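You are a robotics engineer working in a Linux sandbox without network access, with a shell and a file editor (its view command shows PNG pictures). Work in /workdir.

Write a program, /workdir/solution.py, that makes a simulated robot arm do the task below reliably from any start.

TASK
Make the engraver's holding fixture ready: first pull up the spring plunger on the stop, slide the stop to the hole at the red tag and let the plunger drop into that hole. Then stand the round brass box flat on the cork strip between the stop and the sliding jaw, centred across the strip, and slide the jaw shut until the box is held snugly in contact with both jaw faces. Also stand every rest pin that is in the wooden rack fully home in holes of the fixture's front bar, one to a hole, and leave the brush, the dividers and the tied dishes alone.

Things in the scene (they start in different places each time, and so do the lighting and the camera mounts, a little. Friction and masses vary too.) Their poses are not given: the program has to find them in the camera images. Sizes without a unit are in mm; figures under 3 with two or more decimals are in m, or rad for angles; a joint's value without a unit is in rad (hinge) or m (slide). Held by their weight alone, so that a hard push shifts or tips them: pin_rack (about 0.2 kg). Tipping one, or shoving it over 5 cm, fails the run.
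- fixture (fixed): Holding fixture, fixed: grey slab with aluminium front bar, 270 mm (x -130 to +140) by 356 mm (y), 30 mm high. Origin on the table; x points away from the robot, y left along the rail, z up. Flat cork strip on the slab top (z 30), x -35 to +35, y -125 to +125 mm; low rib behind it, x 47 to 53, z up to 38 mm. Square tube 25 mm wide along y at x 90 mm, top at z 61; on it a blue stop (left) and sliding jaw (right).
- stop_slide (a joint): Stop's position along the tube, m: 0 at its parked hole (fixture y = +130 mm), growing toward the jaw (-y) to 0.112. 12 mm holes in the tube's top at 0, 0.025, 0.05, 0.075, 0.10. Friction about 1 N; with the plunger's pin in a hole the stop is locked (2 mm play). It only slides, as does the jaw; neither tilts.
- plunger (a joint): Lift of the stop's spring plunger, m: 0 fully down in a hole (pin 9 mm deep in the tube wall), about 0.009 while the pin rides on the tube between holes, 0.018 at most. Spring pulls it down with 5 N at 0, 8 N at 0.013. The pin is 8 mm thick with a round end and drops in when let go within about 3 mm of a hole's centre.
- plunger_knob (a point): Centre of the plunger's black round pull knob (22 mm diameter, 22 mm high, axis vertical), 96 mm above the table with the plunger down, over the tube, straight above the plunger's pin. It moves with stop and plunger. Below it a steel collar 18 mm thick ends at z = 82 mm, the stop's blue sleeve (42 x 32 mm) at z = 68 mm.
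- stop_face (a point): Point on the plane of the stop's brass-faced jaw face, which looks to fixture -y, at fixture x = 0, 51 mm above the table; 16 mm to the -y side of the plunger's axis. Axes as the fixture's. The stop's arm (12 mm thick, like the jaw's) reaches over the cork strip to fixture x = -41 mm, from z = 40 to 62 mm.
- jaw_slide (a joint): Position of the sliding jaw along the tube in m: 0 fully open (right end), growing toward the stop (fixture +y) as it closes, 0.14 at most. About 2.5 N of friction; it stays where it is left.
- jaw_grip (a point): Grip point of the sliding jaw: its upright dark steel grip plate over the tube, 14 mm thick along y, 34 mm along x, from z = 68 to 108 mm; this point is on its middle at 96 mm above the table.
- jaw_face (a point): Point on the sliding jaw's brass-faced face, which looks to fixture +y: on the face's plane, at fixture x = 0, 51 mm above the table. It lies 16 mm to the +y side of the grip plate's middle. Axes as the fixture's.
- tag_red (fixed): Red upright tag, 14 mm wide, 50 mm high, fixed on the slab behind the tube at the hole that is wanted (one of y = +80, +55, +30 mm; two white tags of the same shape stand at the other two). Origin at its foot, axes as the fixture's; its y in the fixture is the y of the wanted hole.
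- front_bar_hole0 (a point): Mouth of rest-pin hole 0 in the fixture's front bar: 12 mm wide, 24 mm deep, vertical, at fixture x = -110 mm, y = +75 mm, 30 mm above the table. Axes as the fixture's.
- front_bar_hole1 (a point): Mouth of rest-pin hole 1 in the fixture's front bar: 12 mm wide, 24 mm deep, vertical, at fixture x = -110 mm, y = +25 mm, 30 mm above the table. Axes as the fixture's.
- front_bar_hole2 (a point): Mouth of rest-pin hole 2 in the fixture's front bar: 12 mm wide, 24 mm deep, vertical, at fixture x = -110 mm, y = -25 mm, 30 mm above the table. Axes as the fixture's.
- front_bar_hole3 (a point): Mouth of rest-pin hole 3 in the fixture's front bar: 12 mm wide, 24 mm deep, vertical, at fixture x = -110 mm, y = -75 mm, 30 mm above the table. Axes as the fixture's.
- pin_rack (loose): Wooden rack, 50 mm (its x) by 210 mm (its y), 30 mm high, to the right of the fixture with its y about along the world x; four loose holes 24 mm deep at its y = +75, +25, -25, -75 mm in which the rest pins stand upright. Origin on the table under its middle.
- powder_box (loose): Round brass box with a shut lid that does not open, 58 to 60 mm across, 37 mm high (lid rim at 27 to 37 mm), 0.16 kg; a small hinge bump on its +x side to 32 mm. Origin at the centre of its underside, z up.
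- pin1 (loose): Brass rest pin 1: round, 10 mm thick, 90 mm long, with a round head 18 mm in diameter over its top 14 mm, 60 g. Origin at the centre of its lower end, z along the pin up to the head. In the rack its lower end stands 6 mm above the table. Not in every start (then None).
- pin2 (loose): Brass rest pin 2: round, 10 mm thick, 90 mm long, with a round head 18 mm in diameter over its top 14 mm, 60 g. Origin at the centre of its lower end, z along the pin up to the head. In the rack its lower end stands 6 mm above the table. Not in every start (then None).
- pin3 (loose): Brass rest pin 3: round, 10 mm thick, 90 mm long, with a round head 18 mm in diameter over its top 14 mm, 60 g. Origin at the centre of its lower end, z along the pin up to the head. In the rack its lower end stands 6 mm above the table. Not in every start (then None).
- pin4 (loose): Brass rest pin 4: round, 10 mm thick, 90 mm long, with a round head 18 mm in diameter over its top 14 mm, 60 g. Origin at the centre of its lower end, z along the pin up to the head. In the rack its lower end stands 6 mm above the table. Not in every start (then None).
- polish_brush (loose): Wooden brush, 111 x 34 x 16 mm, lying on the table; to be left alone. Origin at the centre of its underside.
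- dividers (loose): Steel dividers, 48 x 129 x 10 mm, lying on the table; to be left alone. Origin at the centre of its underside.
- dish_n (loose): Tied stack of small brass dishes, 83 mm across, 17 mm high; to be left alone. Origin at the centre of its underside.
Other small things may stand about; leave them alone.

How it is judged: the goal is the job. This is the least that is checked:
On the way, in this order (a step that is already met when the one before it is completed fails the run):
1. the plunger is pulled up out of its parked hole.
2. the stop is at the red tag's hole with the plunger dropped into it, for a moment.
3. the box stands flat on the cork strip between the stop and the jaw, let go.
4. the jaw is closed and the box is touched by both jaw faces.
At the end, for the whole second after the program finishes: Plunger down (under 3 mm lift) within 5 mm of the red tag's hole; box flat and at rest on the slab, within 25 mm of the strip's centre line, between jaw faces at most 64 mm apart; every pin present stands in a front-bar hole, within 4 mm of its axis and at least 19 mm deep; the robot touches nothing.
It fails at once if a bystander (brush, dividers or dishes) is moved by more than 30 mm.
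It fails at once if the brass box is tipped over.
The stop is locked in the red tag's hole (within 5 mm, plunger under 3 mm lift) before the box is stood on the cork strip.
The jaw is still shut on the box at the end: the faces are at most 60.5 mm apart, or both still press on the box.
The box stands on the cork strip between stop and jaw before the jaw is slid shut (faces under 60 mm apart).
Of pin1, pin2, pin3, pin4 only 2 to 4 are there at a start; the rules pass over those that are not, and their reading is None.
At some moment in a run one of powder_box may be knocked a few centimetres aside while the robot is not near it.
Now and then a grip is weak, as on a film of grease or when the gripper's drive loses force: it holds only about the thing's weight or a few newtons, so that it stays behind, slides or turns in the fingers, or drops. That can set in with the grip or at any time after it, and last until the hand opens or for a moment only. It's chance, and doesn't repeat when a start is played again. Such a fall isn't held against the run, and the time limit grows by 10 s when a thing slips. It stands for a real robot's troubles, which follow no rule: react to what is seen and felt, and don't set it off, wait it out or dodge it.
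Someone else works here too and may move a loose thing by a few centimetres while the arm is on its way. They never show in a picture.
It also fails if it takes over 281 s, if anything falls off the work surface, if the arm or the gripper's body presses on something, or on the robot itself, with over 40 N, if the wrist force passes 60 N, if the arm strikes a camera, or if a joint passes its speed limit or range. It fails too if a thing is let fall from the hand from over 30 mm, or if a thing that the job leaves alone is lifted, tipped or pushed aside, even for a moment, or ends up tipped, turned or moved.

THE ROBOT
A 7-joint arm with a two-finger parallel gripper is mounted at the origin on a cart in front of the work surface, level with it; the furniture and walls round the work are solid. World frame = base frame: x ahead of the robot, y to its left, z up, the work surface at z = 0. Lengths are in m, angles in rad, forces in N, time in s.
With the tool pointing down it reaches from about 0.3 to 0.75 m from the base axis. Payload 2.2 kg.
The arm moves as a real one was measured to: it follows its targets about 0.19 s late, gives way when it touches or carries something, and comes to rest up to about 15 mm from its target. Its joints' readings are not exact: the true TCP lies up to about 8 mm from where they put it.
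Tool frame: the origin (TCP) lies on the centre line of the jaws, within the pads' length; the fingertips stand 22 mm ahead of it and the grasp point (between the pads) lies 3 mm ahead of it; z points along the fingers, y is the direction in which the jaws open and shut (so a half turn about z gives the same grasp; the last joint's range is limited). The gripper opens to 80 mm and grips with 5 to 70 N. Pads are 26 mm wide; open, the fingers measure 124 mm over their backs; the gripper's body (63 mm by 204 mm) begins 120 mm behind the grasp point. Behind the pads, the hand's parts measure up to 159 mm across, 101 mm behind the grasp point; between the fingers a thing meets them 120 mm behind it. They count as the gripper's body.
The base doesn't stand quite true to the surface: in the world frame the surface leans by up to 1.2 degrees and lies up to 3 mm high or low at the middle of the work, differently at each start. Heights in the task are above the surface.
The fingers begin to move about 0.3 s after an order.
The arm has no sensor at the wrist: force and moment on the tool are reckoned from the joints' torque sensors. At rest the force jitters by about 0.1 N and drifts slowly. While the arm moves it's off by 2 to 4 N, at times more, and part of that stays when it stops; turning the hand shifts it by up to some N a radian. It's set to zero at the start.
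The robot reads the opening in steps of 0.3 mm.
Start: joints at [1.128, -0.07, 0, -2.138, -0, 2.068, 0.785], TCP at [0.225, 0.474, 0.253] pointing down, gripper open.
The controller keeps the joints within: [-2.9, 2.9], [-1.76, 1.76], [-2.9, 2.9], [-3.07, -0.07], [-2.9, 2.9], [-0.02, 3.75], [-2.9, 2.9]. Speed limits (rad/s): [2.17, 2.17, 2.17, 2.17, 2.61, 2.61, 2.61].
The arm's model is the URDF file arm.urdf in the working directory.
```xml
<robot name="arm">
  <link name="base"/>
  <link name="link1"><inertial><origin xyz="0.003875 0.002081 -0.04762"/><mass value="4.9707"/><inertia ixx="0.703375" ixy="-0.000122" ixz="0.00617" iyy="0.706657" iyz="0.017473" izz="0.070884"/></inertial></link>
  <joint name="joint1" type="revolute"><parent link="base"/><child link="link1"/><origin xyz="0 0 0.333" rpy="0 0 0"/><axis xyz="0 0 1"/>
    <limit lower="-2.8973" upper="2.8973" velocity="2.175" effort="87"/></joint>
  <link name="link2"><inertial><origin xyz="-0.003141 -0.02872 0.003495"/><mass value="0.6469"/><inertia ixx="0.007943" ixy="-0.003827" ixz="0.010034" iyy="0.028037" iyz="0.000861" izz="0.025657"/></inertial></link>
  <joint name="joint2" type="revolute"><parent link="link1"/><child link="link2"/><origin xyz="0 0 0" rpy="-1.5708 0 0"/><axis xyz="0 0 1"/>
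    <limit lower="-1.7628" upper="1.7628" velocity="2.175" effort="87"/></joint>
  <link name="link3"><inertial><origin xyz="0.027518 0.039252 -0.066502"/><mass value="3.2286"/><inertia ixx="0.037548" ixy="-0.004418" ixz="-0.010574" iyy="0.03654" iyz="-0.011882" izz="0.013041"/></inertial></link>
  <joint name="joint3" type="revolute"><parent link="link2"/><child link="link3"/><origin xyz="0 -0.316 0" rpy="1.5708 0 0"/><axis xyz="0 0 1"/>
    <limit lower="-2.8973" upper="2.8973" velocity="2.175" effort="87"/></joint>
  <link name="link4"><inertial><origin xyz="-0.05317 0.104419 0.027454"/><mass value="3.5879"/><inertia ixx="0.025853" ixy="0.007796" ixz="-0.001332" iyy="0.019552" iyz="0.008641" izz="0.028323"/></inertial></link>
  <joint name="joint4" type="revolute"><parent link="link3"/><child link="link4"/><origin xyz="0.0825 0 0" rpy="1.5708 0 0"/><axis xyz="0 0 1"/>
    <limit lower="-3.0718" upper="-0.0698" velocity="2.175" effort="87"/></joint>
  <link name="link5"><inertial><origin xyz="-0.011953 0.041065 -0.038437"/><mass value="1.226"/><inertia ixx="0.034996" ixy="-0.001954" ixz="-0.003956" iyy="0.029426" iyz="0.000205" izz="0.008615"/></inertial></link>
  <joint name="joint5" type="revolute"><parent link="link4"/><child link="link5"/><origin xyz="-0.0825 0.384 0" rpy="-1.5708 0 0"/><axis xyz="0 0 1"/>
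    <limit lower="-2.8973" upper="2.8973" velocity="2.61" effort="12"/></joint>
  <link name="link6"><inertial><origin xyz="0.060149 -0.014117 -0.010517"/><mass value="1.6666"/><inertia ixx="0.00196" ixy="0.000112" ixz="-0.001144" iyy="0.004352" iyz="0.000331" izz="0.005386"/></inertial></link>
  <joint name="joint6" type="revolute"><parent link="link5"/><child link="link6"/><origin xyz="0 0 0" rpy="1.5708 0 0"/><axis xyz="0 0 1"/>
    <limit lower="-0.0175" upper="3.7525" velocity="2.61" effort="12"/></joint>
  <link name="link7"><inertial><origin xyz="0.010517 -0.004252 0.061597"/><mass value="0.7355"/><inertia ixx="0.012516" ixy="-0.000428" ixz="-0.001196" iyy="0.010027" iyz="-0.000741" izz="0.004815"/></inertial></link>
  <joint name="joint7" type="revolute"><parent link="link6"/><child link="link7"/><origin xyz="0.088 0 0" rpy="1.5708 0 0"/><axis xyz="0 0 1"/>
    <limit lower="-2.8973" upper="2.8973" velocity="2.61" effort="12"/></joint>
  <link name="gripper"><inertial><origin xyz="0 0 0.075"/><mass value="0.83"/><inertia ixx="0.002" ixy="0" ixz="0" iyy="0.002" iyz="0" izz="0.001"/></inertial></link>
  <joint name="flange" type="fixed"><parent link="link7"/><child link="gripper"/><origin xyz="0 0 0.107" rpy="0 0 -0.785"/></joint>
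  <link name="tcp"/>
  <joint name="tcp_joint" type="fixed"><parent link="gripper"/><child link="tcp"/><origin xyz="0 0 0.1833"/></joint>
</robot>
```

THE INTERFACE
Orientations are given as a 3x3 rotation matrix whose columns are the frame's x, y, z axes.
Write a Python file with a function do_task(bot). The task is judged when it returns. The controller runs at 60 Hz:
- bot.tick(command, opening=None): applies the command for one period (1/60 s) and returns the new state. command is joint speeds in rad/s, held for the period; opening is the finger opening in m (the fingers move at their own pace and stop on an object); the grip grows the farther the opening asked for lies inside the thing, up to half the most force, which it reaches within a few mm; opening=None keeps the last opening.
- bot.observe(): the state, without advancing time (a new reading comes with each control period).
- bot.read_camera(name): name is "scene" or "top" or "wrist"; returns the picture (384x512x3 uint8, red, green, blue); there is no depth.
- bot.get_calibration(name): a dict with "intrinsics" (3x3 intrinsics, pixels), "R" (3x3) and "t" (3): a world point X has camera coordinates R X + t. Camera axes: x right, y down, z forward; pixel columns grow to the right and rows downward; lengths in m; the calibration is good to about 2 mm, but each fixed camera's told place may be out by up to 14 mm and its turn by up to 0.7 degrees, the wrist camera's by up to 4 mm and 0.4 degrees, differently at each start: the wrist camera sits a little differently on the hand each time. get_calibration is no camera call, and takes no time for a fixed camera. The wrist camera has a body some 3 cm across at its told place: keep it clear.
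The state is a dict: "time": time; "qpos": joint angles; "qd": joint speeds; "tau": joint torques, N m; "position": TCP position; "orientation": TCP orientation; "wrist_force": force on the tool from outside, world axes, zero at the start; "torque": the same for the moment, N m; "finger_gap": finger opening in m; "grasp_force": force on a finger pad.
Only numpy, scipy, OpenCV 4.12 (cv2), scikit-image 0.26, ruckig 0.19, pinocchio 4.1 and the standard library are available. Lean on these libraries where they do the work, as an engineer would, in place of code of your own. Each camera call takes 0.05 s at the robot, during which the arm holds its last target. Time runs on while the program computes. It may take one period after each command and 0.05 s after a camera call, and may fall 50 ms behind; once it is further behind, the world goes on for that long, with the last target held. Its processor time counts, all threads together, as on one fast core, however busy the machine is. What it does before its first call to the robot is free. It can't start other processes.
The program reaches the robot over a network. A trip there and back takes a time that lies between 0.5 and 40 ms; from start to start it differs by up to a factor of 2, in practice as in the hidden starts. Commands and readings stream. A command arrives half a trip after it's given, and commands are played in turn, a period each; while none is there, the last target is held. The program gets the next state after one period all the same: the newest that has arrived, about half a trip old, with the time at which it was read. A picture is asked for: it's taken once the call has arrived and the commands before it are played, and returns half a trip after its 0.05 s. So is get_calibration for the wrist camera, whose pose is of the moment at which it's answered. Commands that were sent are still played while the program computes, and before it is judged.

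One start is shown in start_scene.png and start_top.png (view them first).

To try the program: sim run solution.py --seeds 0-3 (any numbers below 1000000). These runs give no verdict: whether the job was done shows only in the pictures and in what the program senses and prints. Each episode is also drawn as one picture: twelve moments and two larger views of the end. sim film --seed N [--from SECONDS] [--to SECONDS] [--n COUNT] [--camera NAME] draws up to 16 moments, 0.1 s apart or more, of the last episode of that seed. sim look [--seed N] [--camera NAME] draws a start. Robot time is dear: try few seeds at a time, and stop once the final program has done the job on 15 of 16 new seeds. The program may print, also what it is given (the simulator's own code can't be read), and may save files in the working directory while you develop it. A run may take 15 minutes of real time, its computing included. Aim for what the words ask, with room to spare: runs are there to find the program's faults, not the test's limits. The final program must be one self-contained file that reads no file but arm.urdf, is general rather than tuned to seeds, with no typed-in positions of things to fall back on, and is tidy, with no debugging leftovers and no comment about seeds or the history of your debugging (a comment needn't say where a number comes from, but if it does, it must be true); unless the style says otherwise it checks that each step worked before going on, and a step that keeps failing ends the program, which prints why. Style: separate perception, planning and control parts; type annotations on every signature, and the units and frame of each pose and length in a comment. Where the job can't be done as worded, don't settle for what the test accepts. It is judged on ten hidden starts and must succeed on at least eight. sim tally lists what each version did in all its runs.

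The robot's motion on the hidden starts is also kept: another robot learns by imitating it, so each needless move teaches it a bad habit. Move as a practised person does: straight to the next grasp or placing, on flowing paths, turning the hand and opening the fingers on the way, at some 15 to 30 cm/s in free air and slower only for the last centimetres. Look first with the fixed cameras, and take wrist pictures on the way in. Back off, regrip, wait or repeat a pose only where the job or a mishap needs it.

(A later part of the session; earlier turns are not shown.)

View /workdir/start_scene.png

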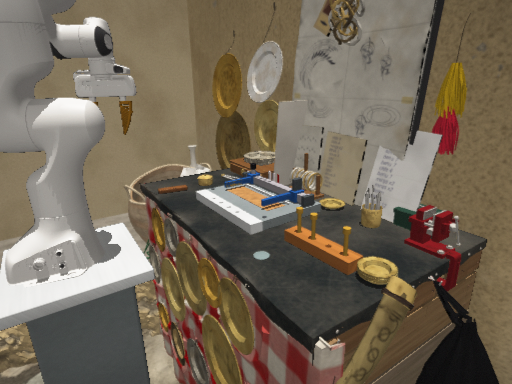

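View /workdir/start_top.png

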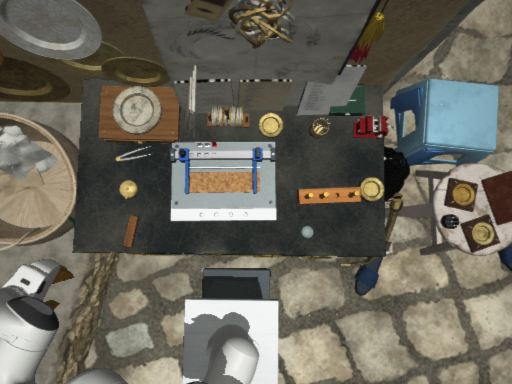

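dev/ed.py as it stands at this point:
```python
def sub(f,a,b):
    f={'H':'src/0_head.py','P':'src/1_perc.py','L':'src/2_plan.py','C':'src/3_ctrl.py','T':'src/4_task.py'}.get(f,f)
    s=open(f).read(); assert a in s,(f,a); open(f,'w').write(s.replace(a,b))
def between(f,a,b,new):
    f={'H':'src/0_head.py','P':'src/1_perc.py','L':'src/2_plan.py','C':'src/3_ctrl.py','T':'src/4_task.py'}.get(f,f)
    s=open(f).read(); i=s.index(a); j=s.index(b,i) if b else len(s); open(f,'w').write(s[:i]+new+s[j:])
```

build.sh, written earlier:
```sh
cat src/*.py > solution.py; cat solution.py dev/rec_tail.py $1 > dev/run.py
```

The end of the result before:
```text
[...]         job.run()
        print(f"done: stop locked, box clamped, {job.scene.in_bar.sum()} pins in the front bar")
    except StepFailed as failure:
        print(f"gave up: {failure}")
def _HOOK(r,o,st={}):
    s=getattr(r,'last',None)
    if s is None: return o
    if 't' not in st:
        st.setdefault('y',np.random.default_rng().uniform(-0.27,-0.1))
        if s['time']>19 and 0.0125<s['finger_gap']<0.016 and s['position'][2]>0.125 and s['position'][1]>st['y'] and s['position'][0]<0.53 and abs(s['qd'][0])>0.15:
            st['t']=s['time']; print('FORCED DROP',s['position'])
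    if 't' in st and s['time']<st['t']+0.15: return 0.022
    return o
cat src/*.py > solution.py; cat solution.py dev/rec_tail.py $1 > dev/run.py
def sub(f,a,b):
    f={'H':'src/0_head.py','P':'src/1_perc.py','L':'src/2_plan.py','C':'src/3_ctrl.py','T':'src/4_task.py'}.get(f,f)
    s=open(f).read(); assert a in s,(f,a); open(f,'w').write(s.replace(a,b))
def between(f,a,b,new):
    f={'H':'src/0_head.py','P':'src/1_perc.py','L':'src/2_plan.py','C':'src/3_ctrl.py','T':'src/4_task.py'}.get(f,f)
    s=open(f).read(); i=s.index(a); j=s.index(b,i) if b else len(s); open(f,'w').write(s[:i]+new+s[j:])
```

```bash
cd /workdir && sed -n 250,450p src/1_perc.py; cat dev/t5.py; cat dev/views.py; sim tally | tail -30
```

```text

def fit_edges(view: View, model: Callable[[Array], Array], spread: Sequence[float],
              reaches: Sequence[int]) -> tuple[Array, Array]:
    """Fit the parameters of a model that gives edges in the world. They start at zero and are
    expected within `spread`; `reaches` are the search widths (pixels) of the rounds.
    Returns the parameters and which edges ended up on an edge of the picture."""
    spread = np.asarray(spread, float)
    scaled = np.zeros(len(spread))
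    for reach in reaches:
        edges = model(scaled * spread)
        found, left, _, usable = find_edges(view, edges, reach)
        pixels = view.project(edges[:, :3])
        slopes = np.array([((view.project(model((scaled + 1e-2 * e) * spread)[:, :3]) - pixels)
                            * left).sum(axis=1) / 1e-2 for e in np.eye(len(spread))]).T
        miss = ((found - pixels) * left).sum(axis=1)
        change = np.zeros(len(spread))
        for tolerance in np.geomspace(reach, max(0.7, reach / 4), 4):
            weight = usable / (1 + ((miss - slopes @ change) / tolerance) ** 2) ** 2 / EDGE_NOISE ** 2
            change = np.linalg.solve(slopes.T * weight @ slopes + np.eye(len(spread)),
                                     slopes.T @ (weight * miss) - scaled)
        scaled += change
    return scaled * spread, usable & (np.abs(miss - slopes @ change) < 1.0)


def fit_pose(view: View, guess: Pose, edges: Array, spread: Sequence[float],
             reaches: Sequence[int]) -> tuple[Pose, Array]:
    """Fit a rigid thing's pose in the world. `spread` is along (m) and about (rad) its axes."""
    change, matched = fit_edges(view, lambda p: placed(guess @ make_pose(p[:3], p[3:]), edges),
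                                spread, reaches)
    return guess @ make_pose(change[:3], change[3:]), matched


# ---- The cameras ----

def told_camera(calibration: dict[str, Array]) -> Pose:
    """A camera's pose in the world as its calibration tells it."""
    pose = np.eye(4)
    pose[:3, :3] = np.asarray(calibration["R"]).T
    pose[:3, 3] = -pose[:3, :3] @ calibration["t"]
    return pose


def finger_corners(gap: float, side: int) -> Array:
    """Outline corners (m, tool frame) of the finger on the +y (1) or -y (-1) side."""
    return (FINGER + (0, gap / 2, 0)) * (1, side, 1)


class WristCamera:
    """The wrist camera, with its true place on the hand found from how it sees the fingers."""

    def __init__(self, picture: Array, calibration: dict[str, Array], tool: Pose,
                 gap: float) -> None:
        self.intrinsics = np.asarray(calibration["intrinsics"])
        told = np.linalg.inv(tool) @ told_camera(calibration)
        edges = np.vstack([line(corners[a], corners[b], count, -side * OCHRE)
                           for side in (-1, 1) for corners in [finger_corners(gap, side)]
                           for a, b, count in FINGER_EDGES])
        view = View(picture.astype(np.float32), self.intrinsics, np.eye(4))
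        seen, matched = fit_pose(view, np.eye(4), placed(np.linalg.inv(told), edges),
                                 [0.002] * 3 + [0.003] * 3, (18, 12, 6, 3, 2))
        if matched.sum() < 40:
            raise StepFailed("the wrist camera does not show the fingers")
        self.mount = told @ np.linalg.inv(seen)   # camera in the tool frame

    def view(self, picture: Array, tool: Pose, gap: float) -> View:
        """A wrist picture taken with the tool at this pose (world) and finger opening (m)."""
        hidden = np.zeros(picture.shape[:2], np.uint8)
        view = View(picture.astype(np.float32), self.intrinsics, tool @ self.mount, tool, hidden)
        for side in (-1, 1):
            corners = finger_corners(gap, side)
            base = corners[[0, 8]] * (1, 1, 0) + (0, 0, -0.115)
            pixels = view.project(apply(tool, np.vstack([corners, base]))).round().astype(np.int32)
            hull = cv2.convexHull(pixels)
            cv2.fillConvexPoly(hidden, hull, 1)
            cv2.polylines(hidden, [hull], True, 1, 4)
        return view


# ---- The fixture ----

def raised(pose: Pose, height: float) -> Pose:
    """A pose moved along its own z axis (m)."""
    return pose @ make_pose((0, 0, height))


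def search_fixture(view: View, guess: Pose, span: Sequence[float],
                   yaws: Sequence[float]) -> Pose | None:
    """Rough pose in the world of the fixture, by its cork strip and its parked stop."""
    stop_y = STOP_PARKED_Y - FACE_OFFSET + ARM_THICK / 2
    traits = [(is_warm, rectangle(CORK_HALF_X, 0.105), rectangle(0.075, 0.160)),
              (is_blue, rectangle(0.055, 0.008, 0.015, stop_y), rectangle(0.055, 0.03, 0.015, stop_y))]
    pose, score = search(view, raised(guess, 0.04), span, 0.18, 0.005, traits, yaws)
    return raised(pose, -0.04) if score > 0.25 else None


def fixture_edges() -> Array:
    """The edges of the fixture's fixed parts, in its frame."""
    tube = border((TUBE_X - TUBE_HALF, TUBE_X + TUBE_HALF), (-0.1, 0.1), TUBE_TOP, 0.012, LIGHT)
    square = np.array([-TUBE_HOLE_HALF, TUBE_HOLE_HALF])
    return np.vstack([
        *(ring((BAR_HOLE_X, y, SLAB_TOP), HOLE_RADIUS, 14, -LIGHT) for y in HOLE_YS),
        *(ring((x, y, SCREW_TOP), SCREW_RADIUS, 10, -LIGHT)
          for x in SCREW_XS for y in (-SCREW_Y, SCREW_Y)),
        *(border(TUBE_X + square, y + square, TUBE_TOP, 0.006, -LIGHT) for y in TUBE_HOLE_YS),
        tube[tube[:, 4] != 0],
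        border(SLAB_X, (-SLAB_HALF_Y, SLAB_HALF_Y), SLAB_TOP, 0.012, LIGHT),
        line((BAR_BACK_X, -SLAB_HALF_Y, SLAB_TOP), (BAR_BACK_X, SLAB_HALF_Y, SLAB_TOP), 30, LIGHT),
        line((CORK_HALF_X, -0.11, SLAB_TOP), (CORK_HALF_X, 0.11, SLAB_TOP), 22, WARM),
        line((-CORK_HALF_X, 0.11, SLAB_TOP), (-CORK_HALF_X, -0.11, SLAB_TOP), 22, WARM)])


FIXTURE_EDGES = fixture_edges()


def fit_fixture(view: View, guess: Pose, spread: Sequence[float],
                reaches: Sequence[int]) -> Pose | None:
    """The fixture's pose in the world, or None if too little of it is seen."""
    edges = FIXTURE_EDGES[view.shows(view.project(apply(guess, FIXTURE_EDGES[:, :3])))]
    if len(edges) < 50:
        return None
    pose, matched = fit_pose(view, guess, edges, spread, reaches)
    return pose if matched.sum() >= max(40, 0.5 * len(edges)) else None


def find_slider(view: View, fixture: Pose, side: int, y_range: Sequence[float]) -> float | None:
    """Fixture y (m) of the plunger's axis (side -1) or of the jaw's grip plate (side 1), looked
    for in `y_range`. `side` is the direction along y in which that slider's face looks."""
    arm_ys = sorted((side * (FACE_OFFSET - 0.001), side * (FACE_OFFSET - ARM_THICK + 0.001)))
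    sleeve_x = TUBE_X - SLEEVE_HALF_X
    ys = np.arange(y_range[0], y_range[1], 0.001)
    grid = np.stack(np.broadcast_arrays(np.linspace(ARM_END_X + 0.005, sleeve_x, 24),
                                        ys[:, None] + np.mean(arm_ys), ARM_TOP), axis=-1)
    rgb, seen = view.sample(apply(fixture, grid))
    blue = np.convolve((is_blue(rgb) * seen).mean(axis=1), np.hanning(15) / 7, "same")
    if blue.max() < 0.15:
        return None
    guess = fixture @ make_pose((0, ys[np.argmax(blue)], 0))
    eye = local(guess, view.eye)
    arm = border((ARM_END_X, sleeve_x), arm_ys, ARM_TOP, 0.004, BLUE)
    arm = arm[arm[:, 3] != 0]
    outline = skyline(arm, eye, ARM_TOP - ARM_BOTTOM)
    is_back = np.abs(arm[:, 1]) < FACE_OFFSET - ARM_THICK / 2
    edges = outline[is_back | (outline[:, 2] == ARM_TOP)]   # the face is brass, not blue
    pose, matched = fit_pose(view, guess, edges, [1e-6, 0.005] + [1e-6] * 4, (10, 4, 2))
    return float(local(fixture, pose[:3, 3])[1]) if matched.sum() >= 8 else None


def find_tag(view: View, fixture: Pose) -> float | None:
    """Fixture y (m) of the red tag."""
    patch = np.array([(TAG_X + x, y, z) for x in (-0.004, 0, 0.004) for y in (-0.004, 0, 0.004)
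                      for z in np.linspace(0.04, 0.078, 6)])
    rgb, seen = view.sample(apply(fixture, np.array([patch + (0, y, 0) for y in TAG_YS])))
    redness = (is_red(rgb) * seen).mean(axis=1)
    second, first = np.sort(redness)[-2:]
    return TAG_YS[int(np.argmax(redness))] if first > 0.1 and first > 2 * second else None


# ---- The box ----

def find_box(view: View, guess: Pose, span: Sequence[float], background: float,
             allowed: Callable[[Array], Array]) -> tuple[Pose, float]:
    """Pose in the world of the box, standing on the plane of `guess` within `span` (m) of it
    against a background of this hue, and the score of the match."""
    rim, score = raised(guess, BOX_RIM_Z), 0.0
    for cell, reach in ((0.004, span), (0.001, (0.010, 0.010))):
        inner, outer = (upright(view, rim, [(BOX_RADIUS, 0.024)], m) for m in (0.0, 0.008))
        if cell > 0.001:
            inner, outer = disc(BOX_RADIUS), disc(BOX_RADIUS + 0.013)
        rim, score = search(view, rim, reach, 0.052, cell,
                            [(lambda rgb: is_brass(rgb, background), inner, outer)], allowed=allowed)
    return raised(rim, -BOX_RIM_Z), score


def find_hinge(view: View, box: Pose) -> float | None:
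    """Heading (rad, modulo pi) about `box`, a pose in the world, of the line through the box's
    hinge and the clasp opposite."""
    angles = np.radians(np.arange(0, 360, 3))
    radii = BOX_RADIUS + np.linspace(-0.001, 0.006, 15)
    grid = np.stack(np.broadcast_arrays(np.outer(np.cos(angles), radii),
                                        np.outer(np.sin(angles), radii), 0.029), axis=-1)
    rgb, seen = view.sample(apply(box, grid))
    extent = is_warm(rgb).sum(axis=1) * (radii[1] - radii[0])
    around = np.maximum(np.roll(extent, 5), np.roll(extent, -5))
    clear = seen.all(axis=1)
    bump = np.maximum(extent - around, 0) * (clear & np.roll(clear, 5) & np.roll(clear, -5))
    bump = (bump + np.roll(bump, 1) + np.roll(bump, -1)).reshape(2, -1).sum(axis=0) / 3
    return float(angles[np.argmax(bump)]) if bump.max() > 0.001 else None


# ---- The rack and the pins ----

def search_rack(view: View, guess: Pose, span: Sequence[float], yaws: Sequence[float],
                allowed: Callable[[Array], Array]) -> Pose | None:
    """Rough pose in the world of the rack."""
    traits = [(is_wood, rectangle(RACK_HALF_X, RACK_HALF_Y),
               rectangle(RACK_HALF_X + 0.02, RACK_HALF_Y + 0.02))]
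    pose, score = search(view, raised(guess, RACK_TOP), span, 0.135, 0.005, traits, yaws, allowed)
    return raised(pose, -RACK_TOP) if score > 0.2 else None


def fit_rack(view: View, guess: Pose) -> Pose | None:
import sys; sys.path.insert(0,'dev')
from views import *
for n in sys.argv[1:]:
  V=views(n,.046); s=S.Scene(V[0]); print(n,s.tag_y); s.box=S.make_pose((0,s.tag_y-.045,.03))
  for k,v in enumerate(V[1:],1):
    if not s.see_fixture(v): continue
    F=s.fixture; eye=S.local(F,v.eye)
    if k<9 or eye[0]>0.02 or abs(eye[1])>.13: continue
    out=[]; t=s.tag_y+.002; j=t-.091
    for y,sg in((t-.005,1),(t-.015,-1),(j+.015,1),(j+.005,-1)):
        e=S.line((-.035*sg+.01,y,.062),(.035*sg+.01,y,.062),20,-S.BLUE); p,m=S.fit_edges(v,lambda p:S.placed(F@S.make_pose((0,p[0],0)),e),[.005],(3,2))
        out.append(p[0]*1e3 if m.sum()>10 else np.nan)
    s.see_box(v); print(k,'eye',eye*1e3,'stop back/face, jaw face/back',np.array(out),'box',s.box[:2,3]*1e3)
from lib import *
from ex1 import fk
def T(s): M=np.eye(4); M[:3,:3]=s['orientation']; M[:3,3]=s['position']; return M
def views(n,lat=0.05):
    log=pickle.load(open(f'data/{n}.pkl','rb')); cal={a:r for k,a,r in log if k=='cal'}; W=None; out=[]
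    for i,(k,a,r) in enumerate(log):
        if k!='cam': continue
        s0,s1=log[i-1][2],log[i+1][2]
        if a=='top': out.append(S.View(r.astype('f4'),cal['top']['intrinsics'],S.told_camera(cal['top']))); continue
        p,R=fk(s0['qpos']+(s1['time']-lat-s0['time'])*s0['qd']); M=T(dict(position=p,orientation=R))
        if W is None: W=S.WristCamera(r,cal['wrist'],M,s0['finger_gap']); continue
        out.append(W.view(r,M,s1['finger_gap']))
    return out
def exviews():
    d=pickle.load(open('data/cal0.pkl','rb')); log,pics=pickle.load(open('data/ex1.pkl','rb'))
    W=S.WristCamera(*d['wrist'],T(d['s']),d['s']['finger_gap'])
    return {p[0]:W.view(p[1],T(p[3]),p[3]['finger_gap']) for p in pics if p[0] not in('top','scene')}
def plan(v,F,z,xs,ys,k):
    X,Y=np.meshgrid(np.arange(xs[1],xs[0],-1/k),np.arange(ys[1],ys[0],-1/k),indexing='ij')
    o=cv2.remap(v.rgb,v.project(S.apply(F,np.stack([X,Y,X*0+z],-1)*1e-3)).astype('f4'),None,cv2.INTER_CUBIC).clip(0,255).astype('u1')[...,::-1].copy()
    for x in range(xs[0],xs[1]+1,10): cv2.putText(o,'-%d'%x if 0 else str(x),(0,int((xs[1]-x)*k)+4),0,.35,(0,255,0)); cv2.line(o,(28,int((xs[1]-x)*k)),(36,int((xs[1]-x)*k)),(0,255,0))
    for y in range(ys[0],ys[1]+1,10):
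        cv2.putText(o,str(y),(int((ys[1]-y)*k)-8,10),0,.35,(0,255,0))
        for x in range(xs[0],xs[1]+1,10): o[min(int((xs[1]-x)*k),len(o)-1),min(int((ys[1]-y)*k),o.shape[1]-1)]=(0,0,255)
    return o
version 1, dev/cal.py: 2 runs, on seeds 0-1; peak wrist force 0 N, highest fall 0 mm, largest shift of a thing to be left alone 0 mm
version 2, dev/ex1.py: 1 runs, on seeds 1; peak wrist force 1 N, highest fall 0 mm, largest shift of a thing to be left alone 0 mm
version 3, dev/run.py: 1 runs, on seeds 1; peak wrist force 12 N, highest fall 0 mm, largest shift of a thing to be left alone 0 mm
version 4, dev/run.py: 1 runs, on seeds 1; peak wrist force 10 N, highest fall 0 mm, largest shift of a thing to be left alone 0 mm
version 5, dev/run.py: 2 runs, on seeds 1,20; peak wrist force 9 N, highest fall 0 mm, largest shift of a thing to be left alone 0 mm
version 6, dev/run.py: 2 runs, on seeds 2-3; peak wrist force 13 N, highest fall 15 mm, largest shift of a thing to be left alone 0 mm
The program as it stands hasn't run.
```

```bash
cd /workdir && PYTHONPATH=dev:$PYTHONPATH python - <<'E'
from ed import *
between('P','    eye = local(guess, view.eye)\n    arm = border','    pose, matched = fit_pose(view, guess, edges, [1e-6, 0.005]','''    rim = border((ARM_END_X, sleeve_x), arm_ys, ARM_TOP, 0.004, BLUE)
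    outline = skyline(rim[rim[:, 3] != 0], local(guess, view.eye), ARM_TOP - ARM_BOTTOM)
    edges = outline[outline[:, 2] == ARM_TOP]   # a wall's foot is in shadow and shows badly
''')
E
sh dev/build.sh
cat > dev/t6.py <<'E'
import sys; sys.path.insert(0,'dev')
from views import *
np.set_printoptions(precision=1,suppress=True)
for n in sys.argv[1:]:
  V=views(n,.046); s=S.Scene(V[0]); print(n,s.tag_y,s.jaw_y)
  for k,v in enumerate(V[1:],1):
    if not s.see_fixture(v): continue
    F=s.fixture; eye=S.local(F,v.eye)
    a=S.find_slider(v,F,-1,(0.012,.14)); b=S.find_slider(v,F,1,(-.14,s.tag_y-.045))
    a=np.nan if a is None else a; b=np.nan if b is None else b
    print(k,'eye',eye*1e3,'stop-tag %.1f jaw-shut %.1f gap %.1f'%((a-s.tag_y)*1e3,(b-s.tag_y+.091)*1e3,(a-b-.032)*1e3))
E
python dev/t6.py r22194935 r22764506 r22763095
```

```text
r22194935 0.03 -0.12376515340846021
1 eye [ 32.  181.  403.6] stop-tag 101.3 jaw-shut nan gap nan
2 eye [ 78.4 143.1 339.8] stop-tag 100.7 jaw-shut nan gap nan
3 eye [ 88.2  45.8 282.6] stop-tag -2.1 jaw-shut nan gap nan
4 eye [ 26.1 324.8 316.4] stop-tag nan jaw-shut nan gap nan
6 eye [-21.5  84.6 274.3] stop-tag nan jaw-shut -62.4 gap nan
7 eye [ 69.1 -44.3 321. ] stop-tag -0.5 jaw-shut -62.4 gap 120.9
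8 eye [ 86.5 -99.  320.2] stop-tag -2.3 jaw-shut -63.7 gap 120.4
9 eye [ 86.5 -36.  283.5] stop-tag nan jaw-shut 2.0 gap nan
10 eye [  66.5 -100.7  325.4] stop-tag 1.6 jaw-shut 3.0 gap 57.6
11 eye [  39.7 -178.8  311.5] stop-tag 3.0 jaw-shut 4.4 gap 57.6
12 eye [-21.8  11.1 300.9] stop-tag 3.0 jaw-shut 4.1 gap 57.9
13 eye [-33.   42.  286.1] stop-tag 3.3 jaw-shut 4.4 gap 57.9
14 eye [  26.7 -198.7  302.5] stop-tag nan jaw-shut 5.1 gap nan
15 eye [  46.3 -285.7  299.6] stop-tag nan jaw-shut nan gap nan
16 eye [-24.9 -33.8 301.8] stop-tag 3.2 jaw-shut 3.9 gap 58.3
17 eye [-35.4  -6.1 286.1] stop-tag 3.3 jaw-shut 4.2 gap 58.1
18 eye [  31.6 -249.4  301.8] stop-tag nan jaw-shut 3.7 gap nan
19 eye [  53.4 -333.5  298.8] stop-tag nan jaw-shut nan gap nan
20 eye [-23.1 -86.2 303.4] stop-tag 3.4 jaw-shut 4.2 gap 58.3
21 eye [-35.1 -56.2 287.1] stop-tag 3.5 jaw-shut 4.6 gap 57.9
22 eye [-37.8 -57.6 304.3] stop-tag 3.5 jaw-shut 4.4 gap 58.1
r22764506 0.055 -0.11148152299832907
1 eye [ 54.8 199.  404. ] stop-tag 73.9 jaw-shut -73.5 gap 206.4
2 eye [ 88.2 158.5 343.1] stop-tag 74.2 jaw-shut nan gap nan
3 eye [ 90.6  72.8 283.4] stop-tag -1.2 jaw-shut -73.8 gap 131.5
4 eye [ 36.7 334.5 315.8] stop-tag nan jaw-shut nan gap nan
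6 eye [-10.8 113.2 276.9] stop-tag -0.3 jaw-shut -74.7 gap 133.4
7 eye [ 69.3 -26.4 327.7] stop-tag -1.1 jaw-shut -75.2 gap 133.2
8 eye [ 86.2 -83.1 328.1] stop-tag -1.1 jaw-shut -74.7 gap 132.6
9 eye [ 90.2 -11.3 285.8] stop-tag nan jaw-shut 2.0 gap nan
10 eye [  43.5 -144.1  325.8] stop-tag 2.0 jaw-shut 2.9 gap 58.1
11 eye [  13.4 -229.4  311. ] stop-tag nan jaw-shut 3.3 gap nan
12 eye [  22.5 -256.7  315.5] stop-tag nan jaw-shut 3.5 gap nan
13 eye [  22.4 -256.9  315.6] stop-tag nan jaw-shut 3.4 gap nan
14 eye [  20.9 -256.8  312.2] stop-tag nan jaw-shut 3.4 gap nan
15 eye [-26.   64.9 299.5] stop-tag 1.9 jaw-shut 2.8 gap 58.1
16 eye [-28.2  97.9 292.8] stop-tag 2.3 jaw-shut 3.1 gap 58.2
17 eye [  -5.2 -203.3  309.2] stop-tag nan jaw-shut 2.4 gap nan
18 eye [   0.5 -286.1  304.2] stop-tag nan jaw-shut nan gap nan
19 eye [-28.   15.5 300.9] stop-tag 2.7 jaw-shut 3.5 gap 58.2
20 eye [-31.   47.3 294.6] stop-tag 2.8 jaw-shut 3.6 gap 58.2
21 eye [ -11.3 -248.4  309.3] stop-tag nan jaw-shut nan gap nan
22 eye [  -6.7 -332.9  303.8] stop-tag nan jaw-shut nan gap nan
23 eye [-29.3 -34.7 301.9] stop-tag 2.3 jaw-shut 3.4 gap 57.9
24 eye [-33.   -4.2 294.9] stop-tag 2.6 jaw-shut 3.4 gap 58.2
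25 eye [ -17.2 -298.8  310. ] stop-tag nan jaw-shut nan gap nan
27 eye [-27.4 -88.5 302.6] stop-tag 2.1 jaw-shut 3.1 gap 58.0
28 eye [-32.5 -55.  295.1] stop-tag 2.3 jaw-shut 3.4 gap 57.9
29 eye [-35.7 -54.9 308. ] stop-tag 2.4 jaw-shut 3.4 gap 58.0
30 eye [  8.7 -40.3 316.5] stop-tag 2.4 jaw-shut 3.5 gap 58.0
31 eye [ 73.1 -21.4 321.9] stop-tag 2.2 jaw-shut 3.2 gap 58.0
32 eye [ 90.  -47.7 286.5] stop-tag 1.4 jaw-shut -31.9 gap 92.3
33 eye [  2.3  38.4 364.5] stop-tag 2.6 jaw-shut -30.5 gap 92.1
34 eye [ 31.9  10.4 372.8] stop-tag 2.8 jaw-shut -30.4 gap 92.1
35 eye [ 77.9 -36.  342.8] stop-tag 2.4 jaw-shut -30.3 gap 91.7
36 eye [ 91.  -10.8 286.3] stop-tag nan jaw-shut 1.8 gap nan
37 eye [ 90.3  -9.2 331.6] stop-tag nan jaw-shut 3.0 gap nan
r22763095 0.055 -0.12928505746636307
1 eye [ 43.4 185.4 401.7] stop-tag 74.7 jaw-shut nan gap nan
2 eye [ 83.3 149.8 340.1] stop-tag 74.6 jaw-shut nan gap nan
3 eye [ 89.2  72.4 281.5] stop-tag -1.6 jaw-shut nan gap nan
4 eye [ 74.8 307.3 315.5] stop-tag nan jaw-shut nan gap nan
6 eye [-14.1 107.2 273. ] stop-tag -1.1 jaw-shut -92.6 gap 150.5
7 eye [ 70.9 -41.  323.7] stop-tag -1.0 jaw-shut -93.5 gap 151.6
8 eye [  87.9 -101.6  322.5] stop-tag -1.5 jaw-shut -94.0 gap 151.5
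9 eye [ 88.7  -9.7 283.1] stop-tag nan jaw-shut 2.0 gap nan
10 eye [  52.4 -133.4  324.4] stop-tag 2.1 jaw-shut 3.4 gap 57.7
11 eye [  27.8 -216.2  308.9] stop-tag nan jaw-shut 3.5 gap nan
12 eye [  20.7 -241.9  297. ] stop-tag nan jaw-shut nan gap nan
13 eye [-98.1  -5.4 358. ] stop-tag 2.7 jaw-shut 2.9 gap 58.9
14 eye [-55.8 -77.6 354.9] stop-tag 1.6 jaw-shut 3.1 gap 57.5
15 eye [ -36.1 -154.9  326.6] stop-tag 1.6 jaw-shut 2.7 gap 57.8
18 eye [ 73.9 -62.2 287.6] stop-tag 2.8 jaw-shut 4.2 gap 57.6
19 eye [ 52.2 -84.9 203.6] stop-tag 3.1 jaw-shut 4.3 gap 57.9
20 eye [ 50.1 -82.2 196.9] stop-tag 3.2 jaw-shut 4.3 gap 57.9
21 eye [ 40.6 -73.9 199.9] stop-tag 3.4 jaw-shut 4.6 gap 57.8
22 eye [ 50.8 -82.2 200.8] stop-tag 3.0 jaw-shut 4.1 gap 57.9
23 eye [ 41.  -74.7 200. ] stop-tag 3.2 jaw-shut 4.4 gap 57.9
24 eye [ 51.5 -83.1 200.2] stop-tag 3.0 jaw-shut 4.1 gap 57.9
25 eye [ 42.1 -75.7 199.2] stop-tag 3.1 jaw-shut 4.4 gap 57.8
26 eye [ 50.4 -82.5 200.2] stop-tag 2.8 jaw-shut 3.9 gap 57.9
27 eye [  47.4 -213.9  278.4] stop-tag nan jaw-shut 3.3 gap nan
28 eye [  28.9 -277.4  295.1] stop-tag nan jaw-shut nan gap nan
29 eye [-26.3 -34.9 301.1] stop-tag 2.6 jaw-shut 3.7 gap 57.9
30 eye [-34.2  -4.4 292.1] stop-tag 2.7 jaw-shut 3.1 gap 58.6
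31 eye [  17.4 -296.1  305.7] stop-tag nan jaw-shut nan gap nan
33 eye [-26.5 -83.9 301.2] stop-tag 2.3 jaw-shut 3.5 gap 57.8
34 eye [-33.7 -55.6 293.3] stop-tag 2.5 jaw-shut 3.8 gap 57.6
35 eye [-38.4 -56.3 306. ] stop-tag 2.6 jaw-shut 3.9 gap 57.7
```

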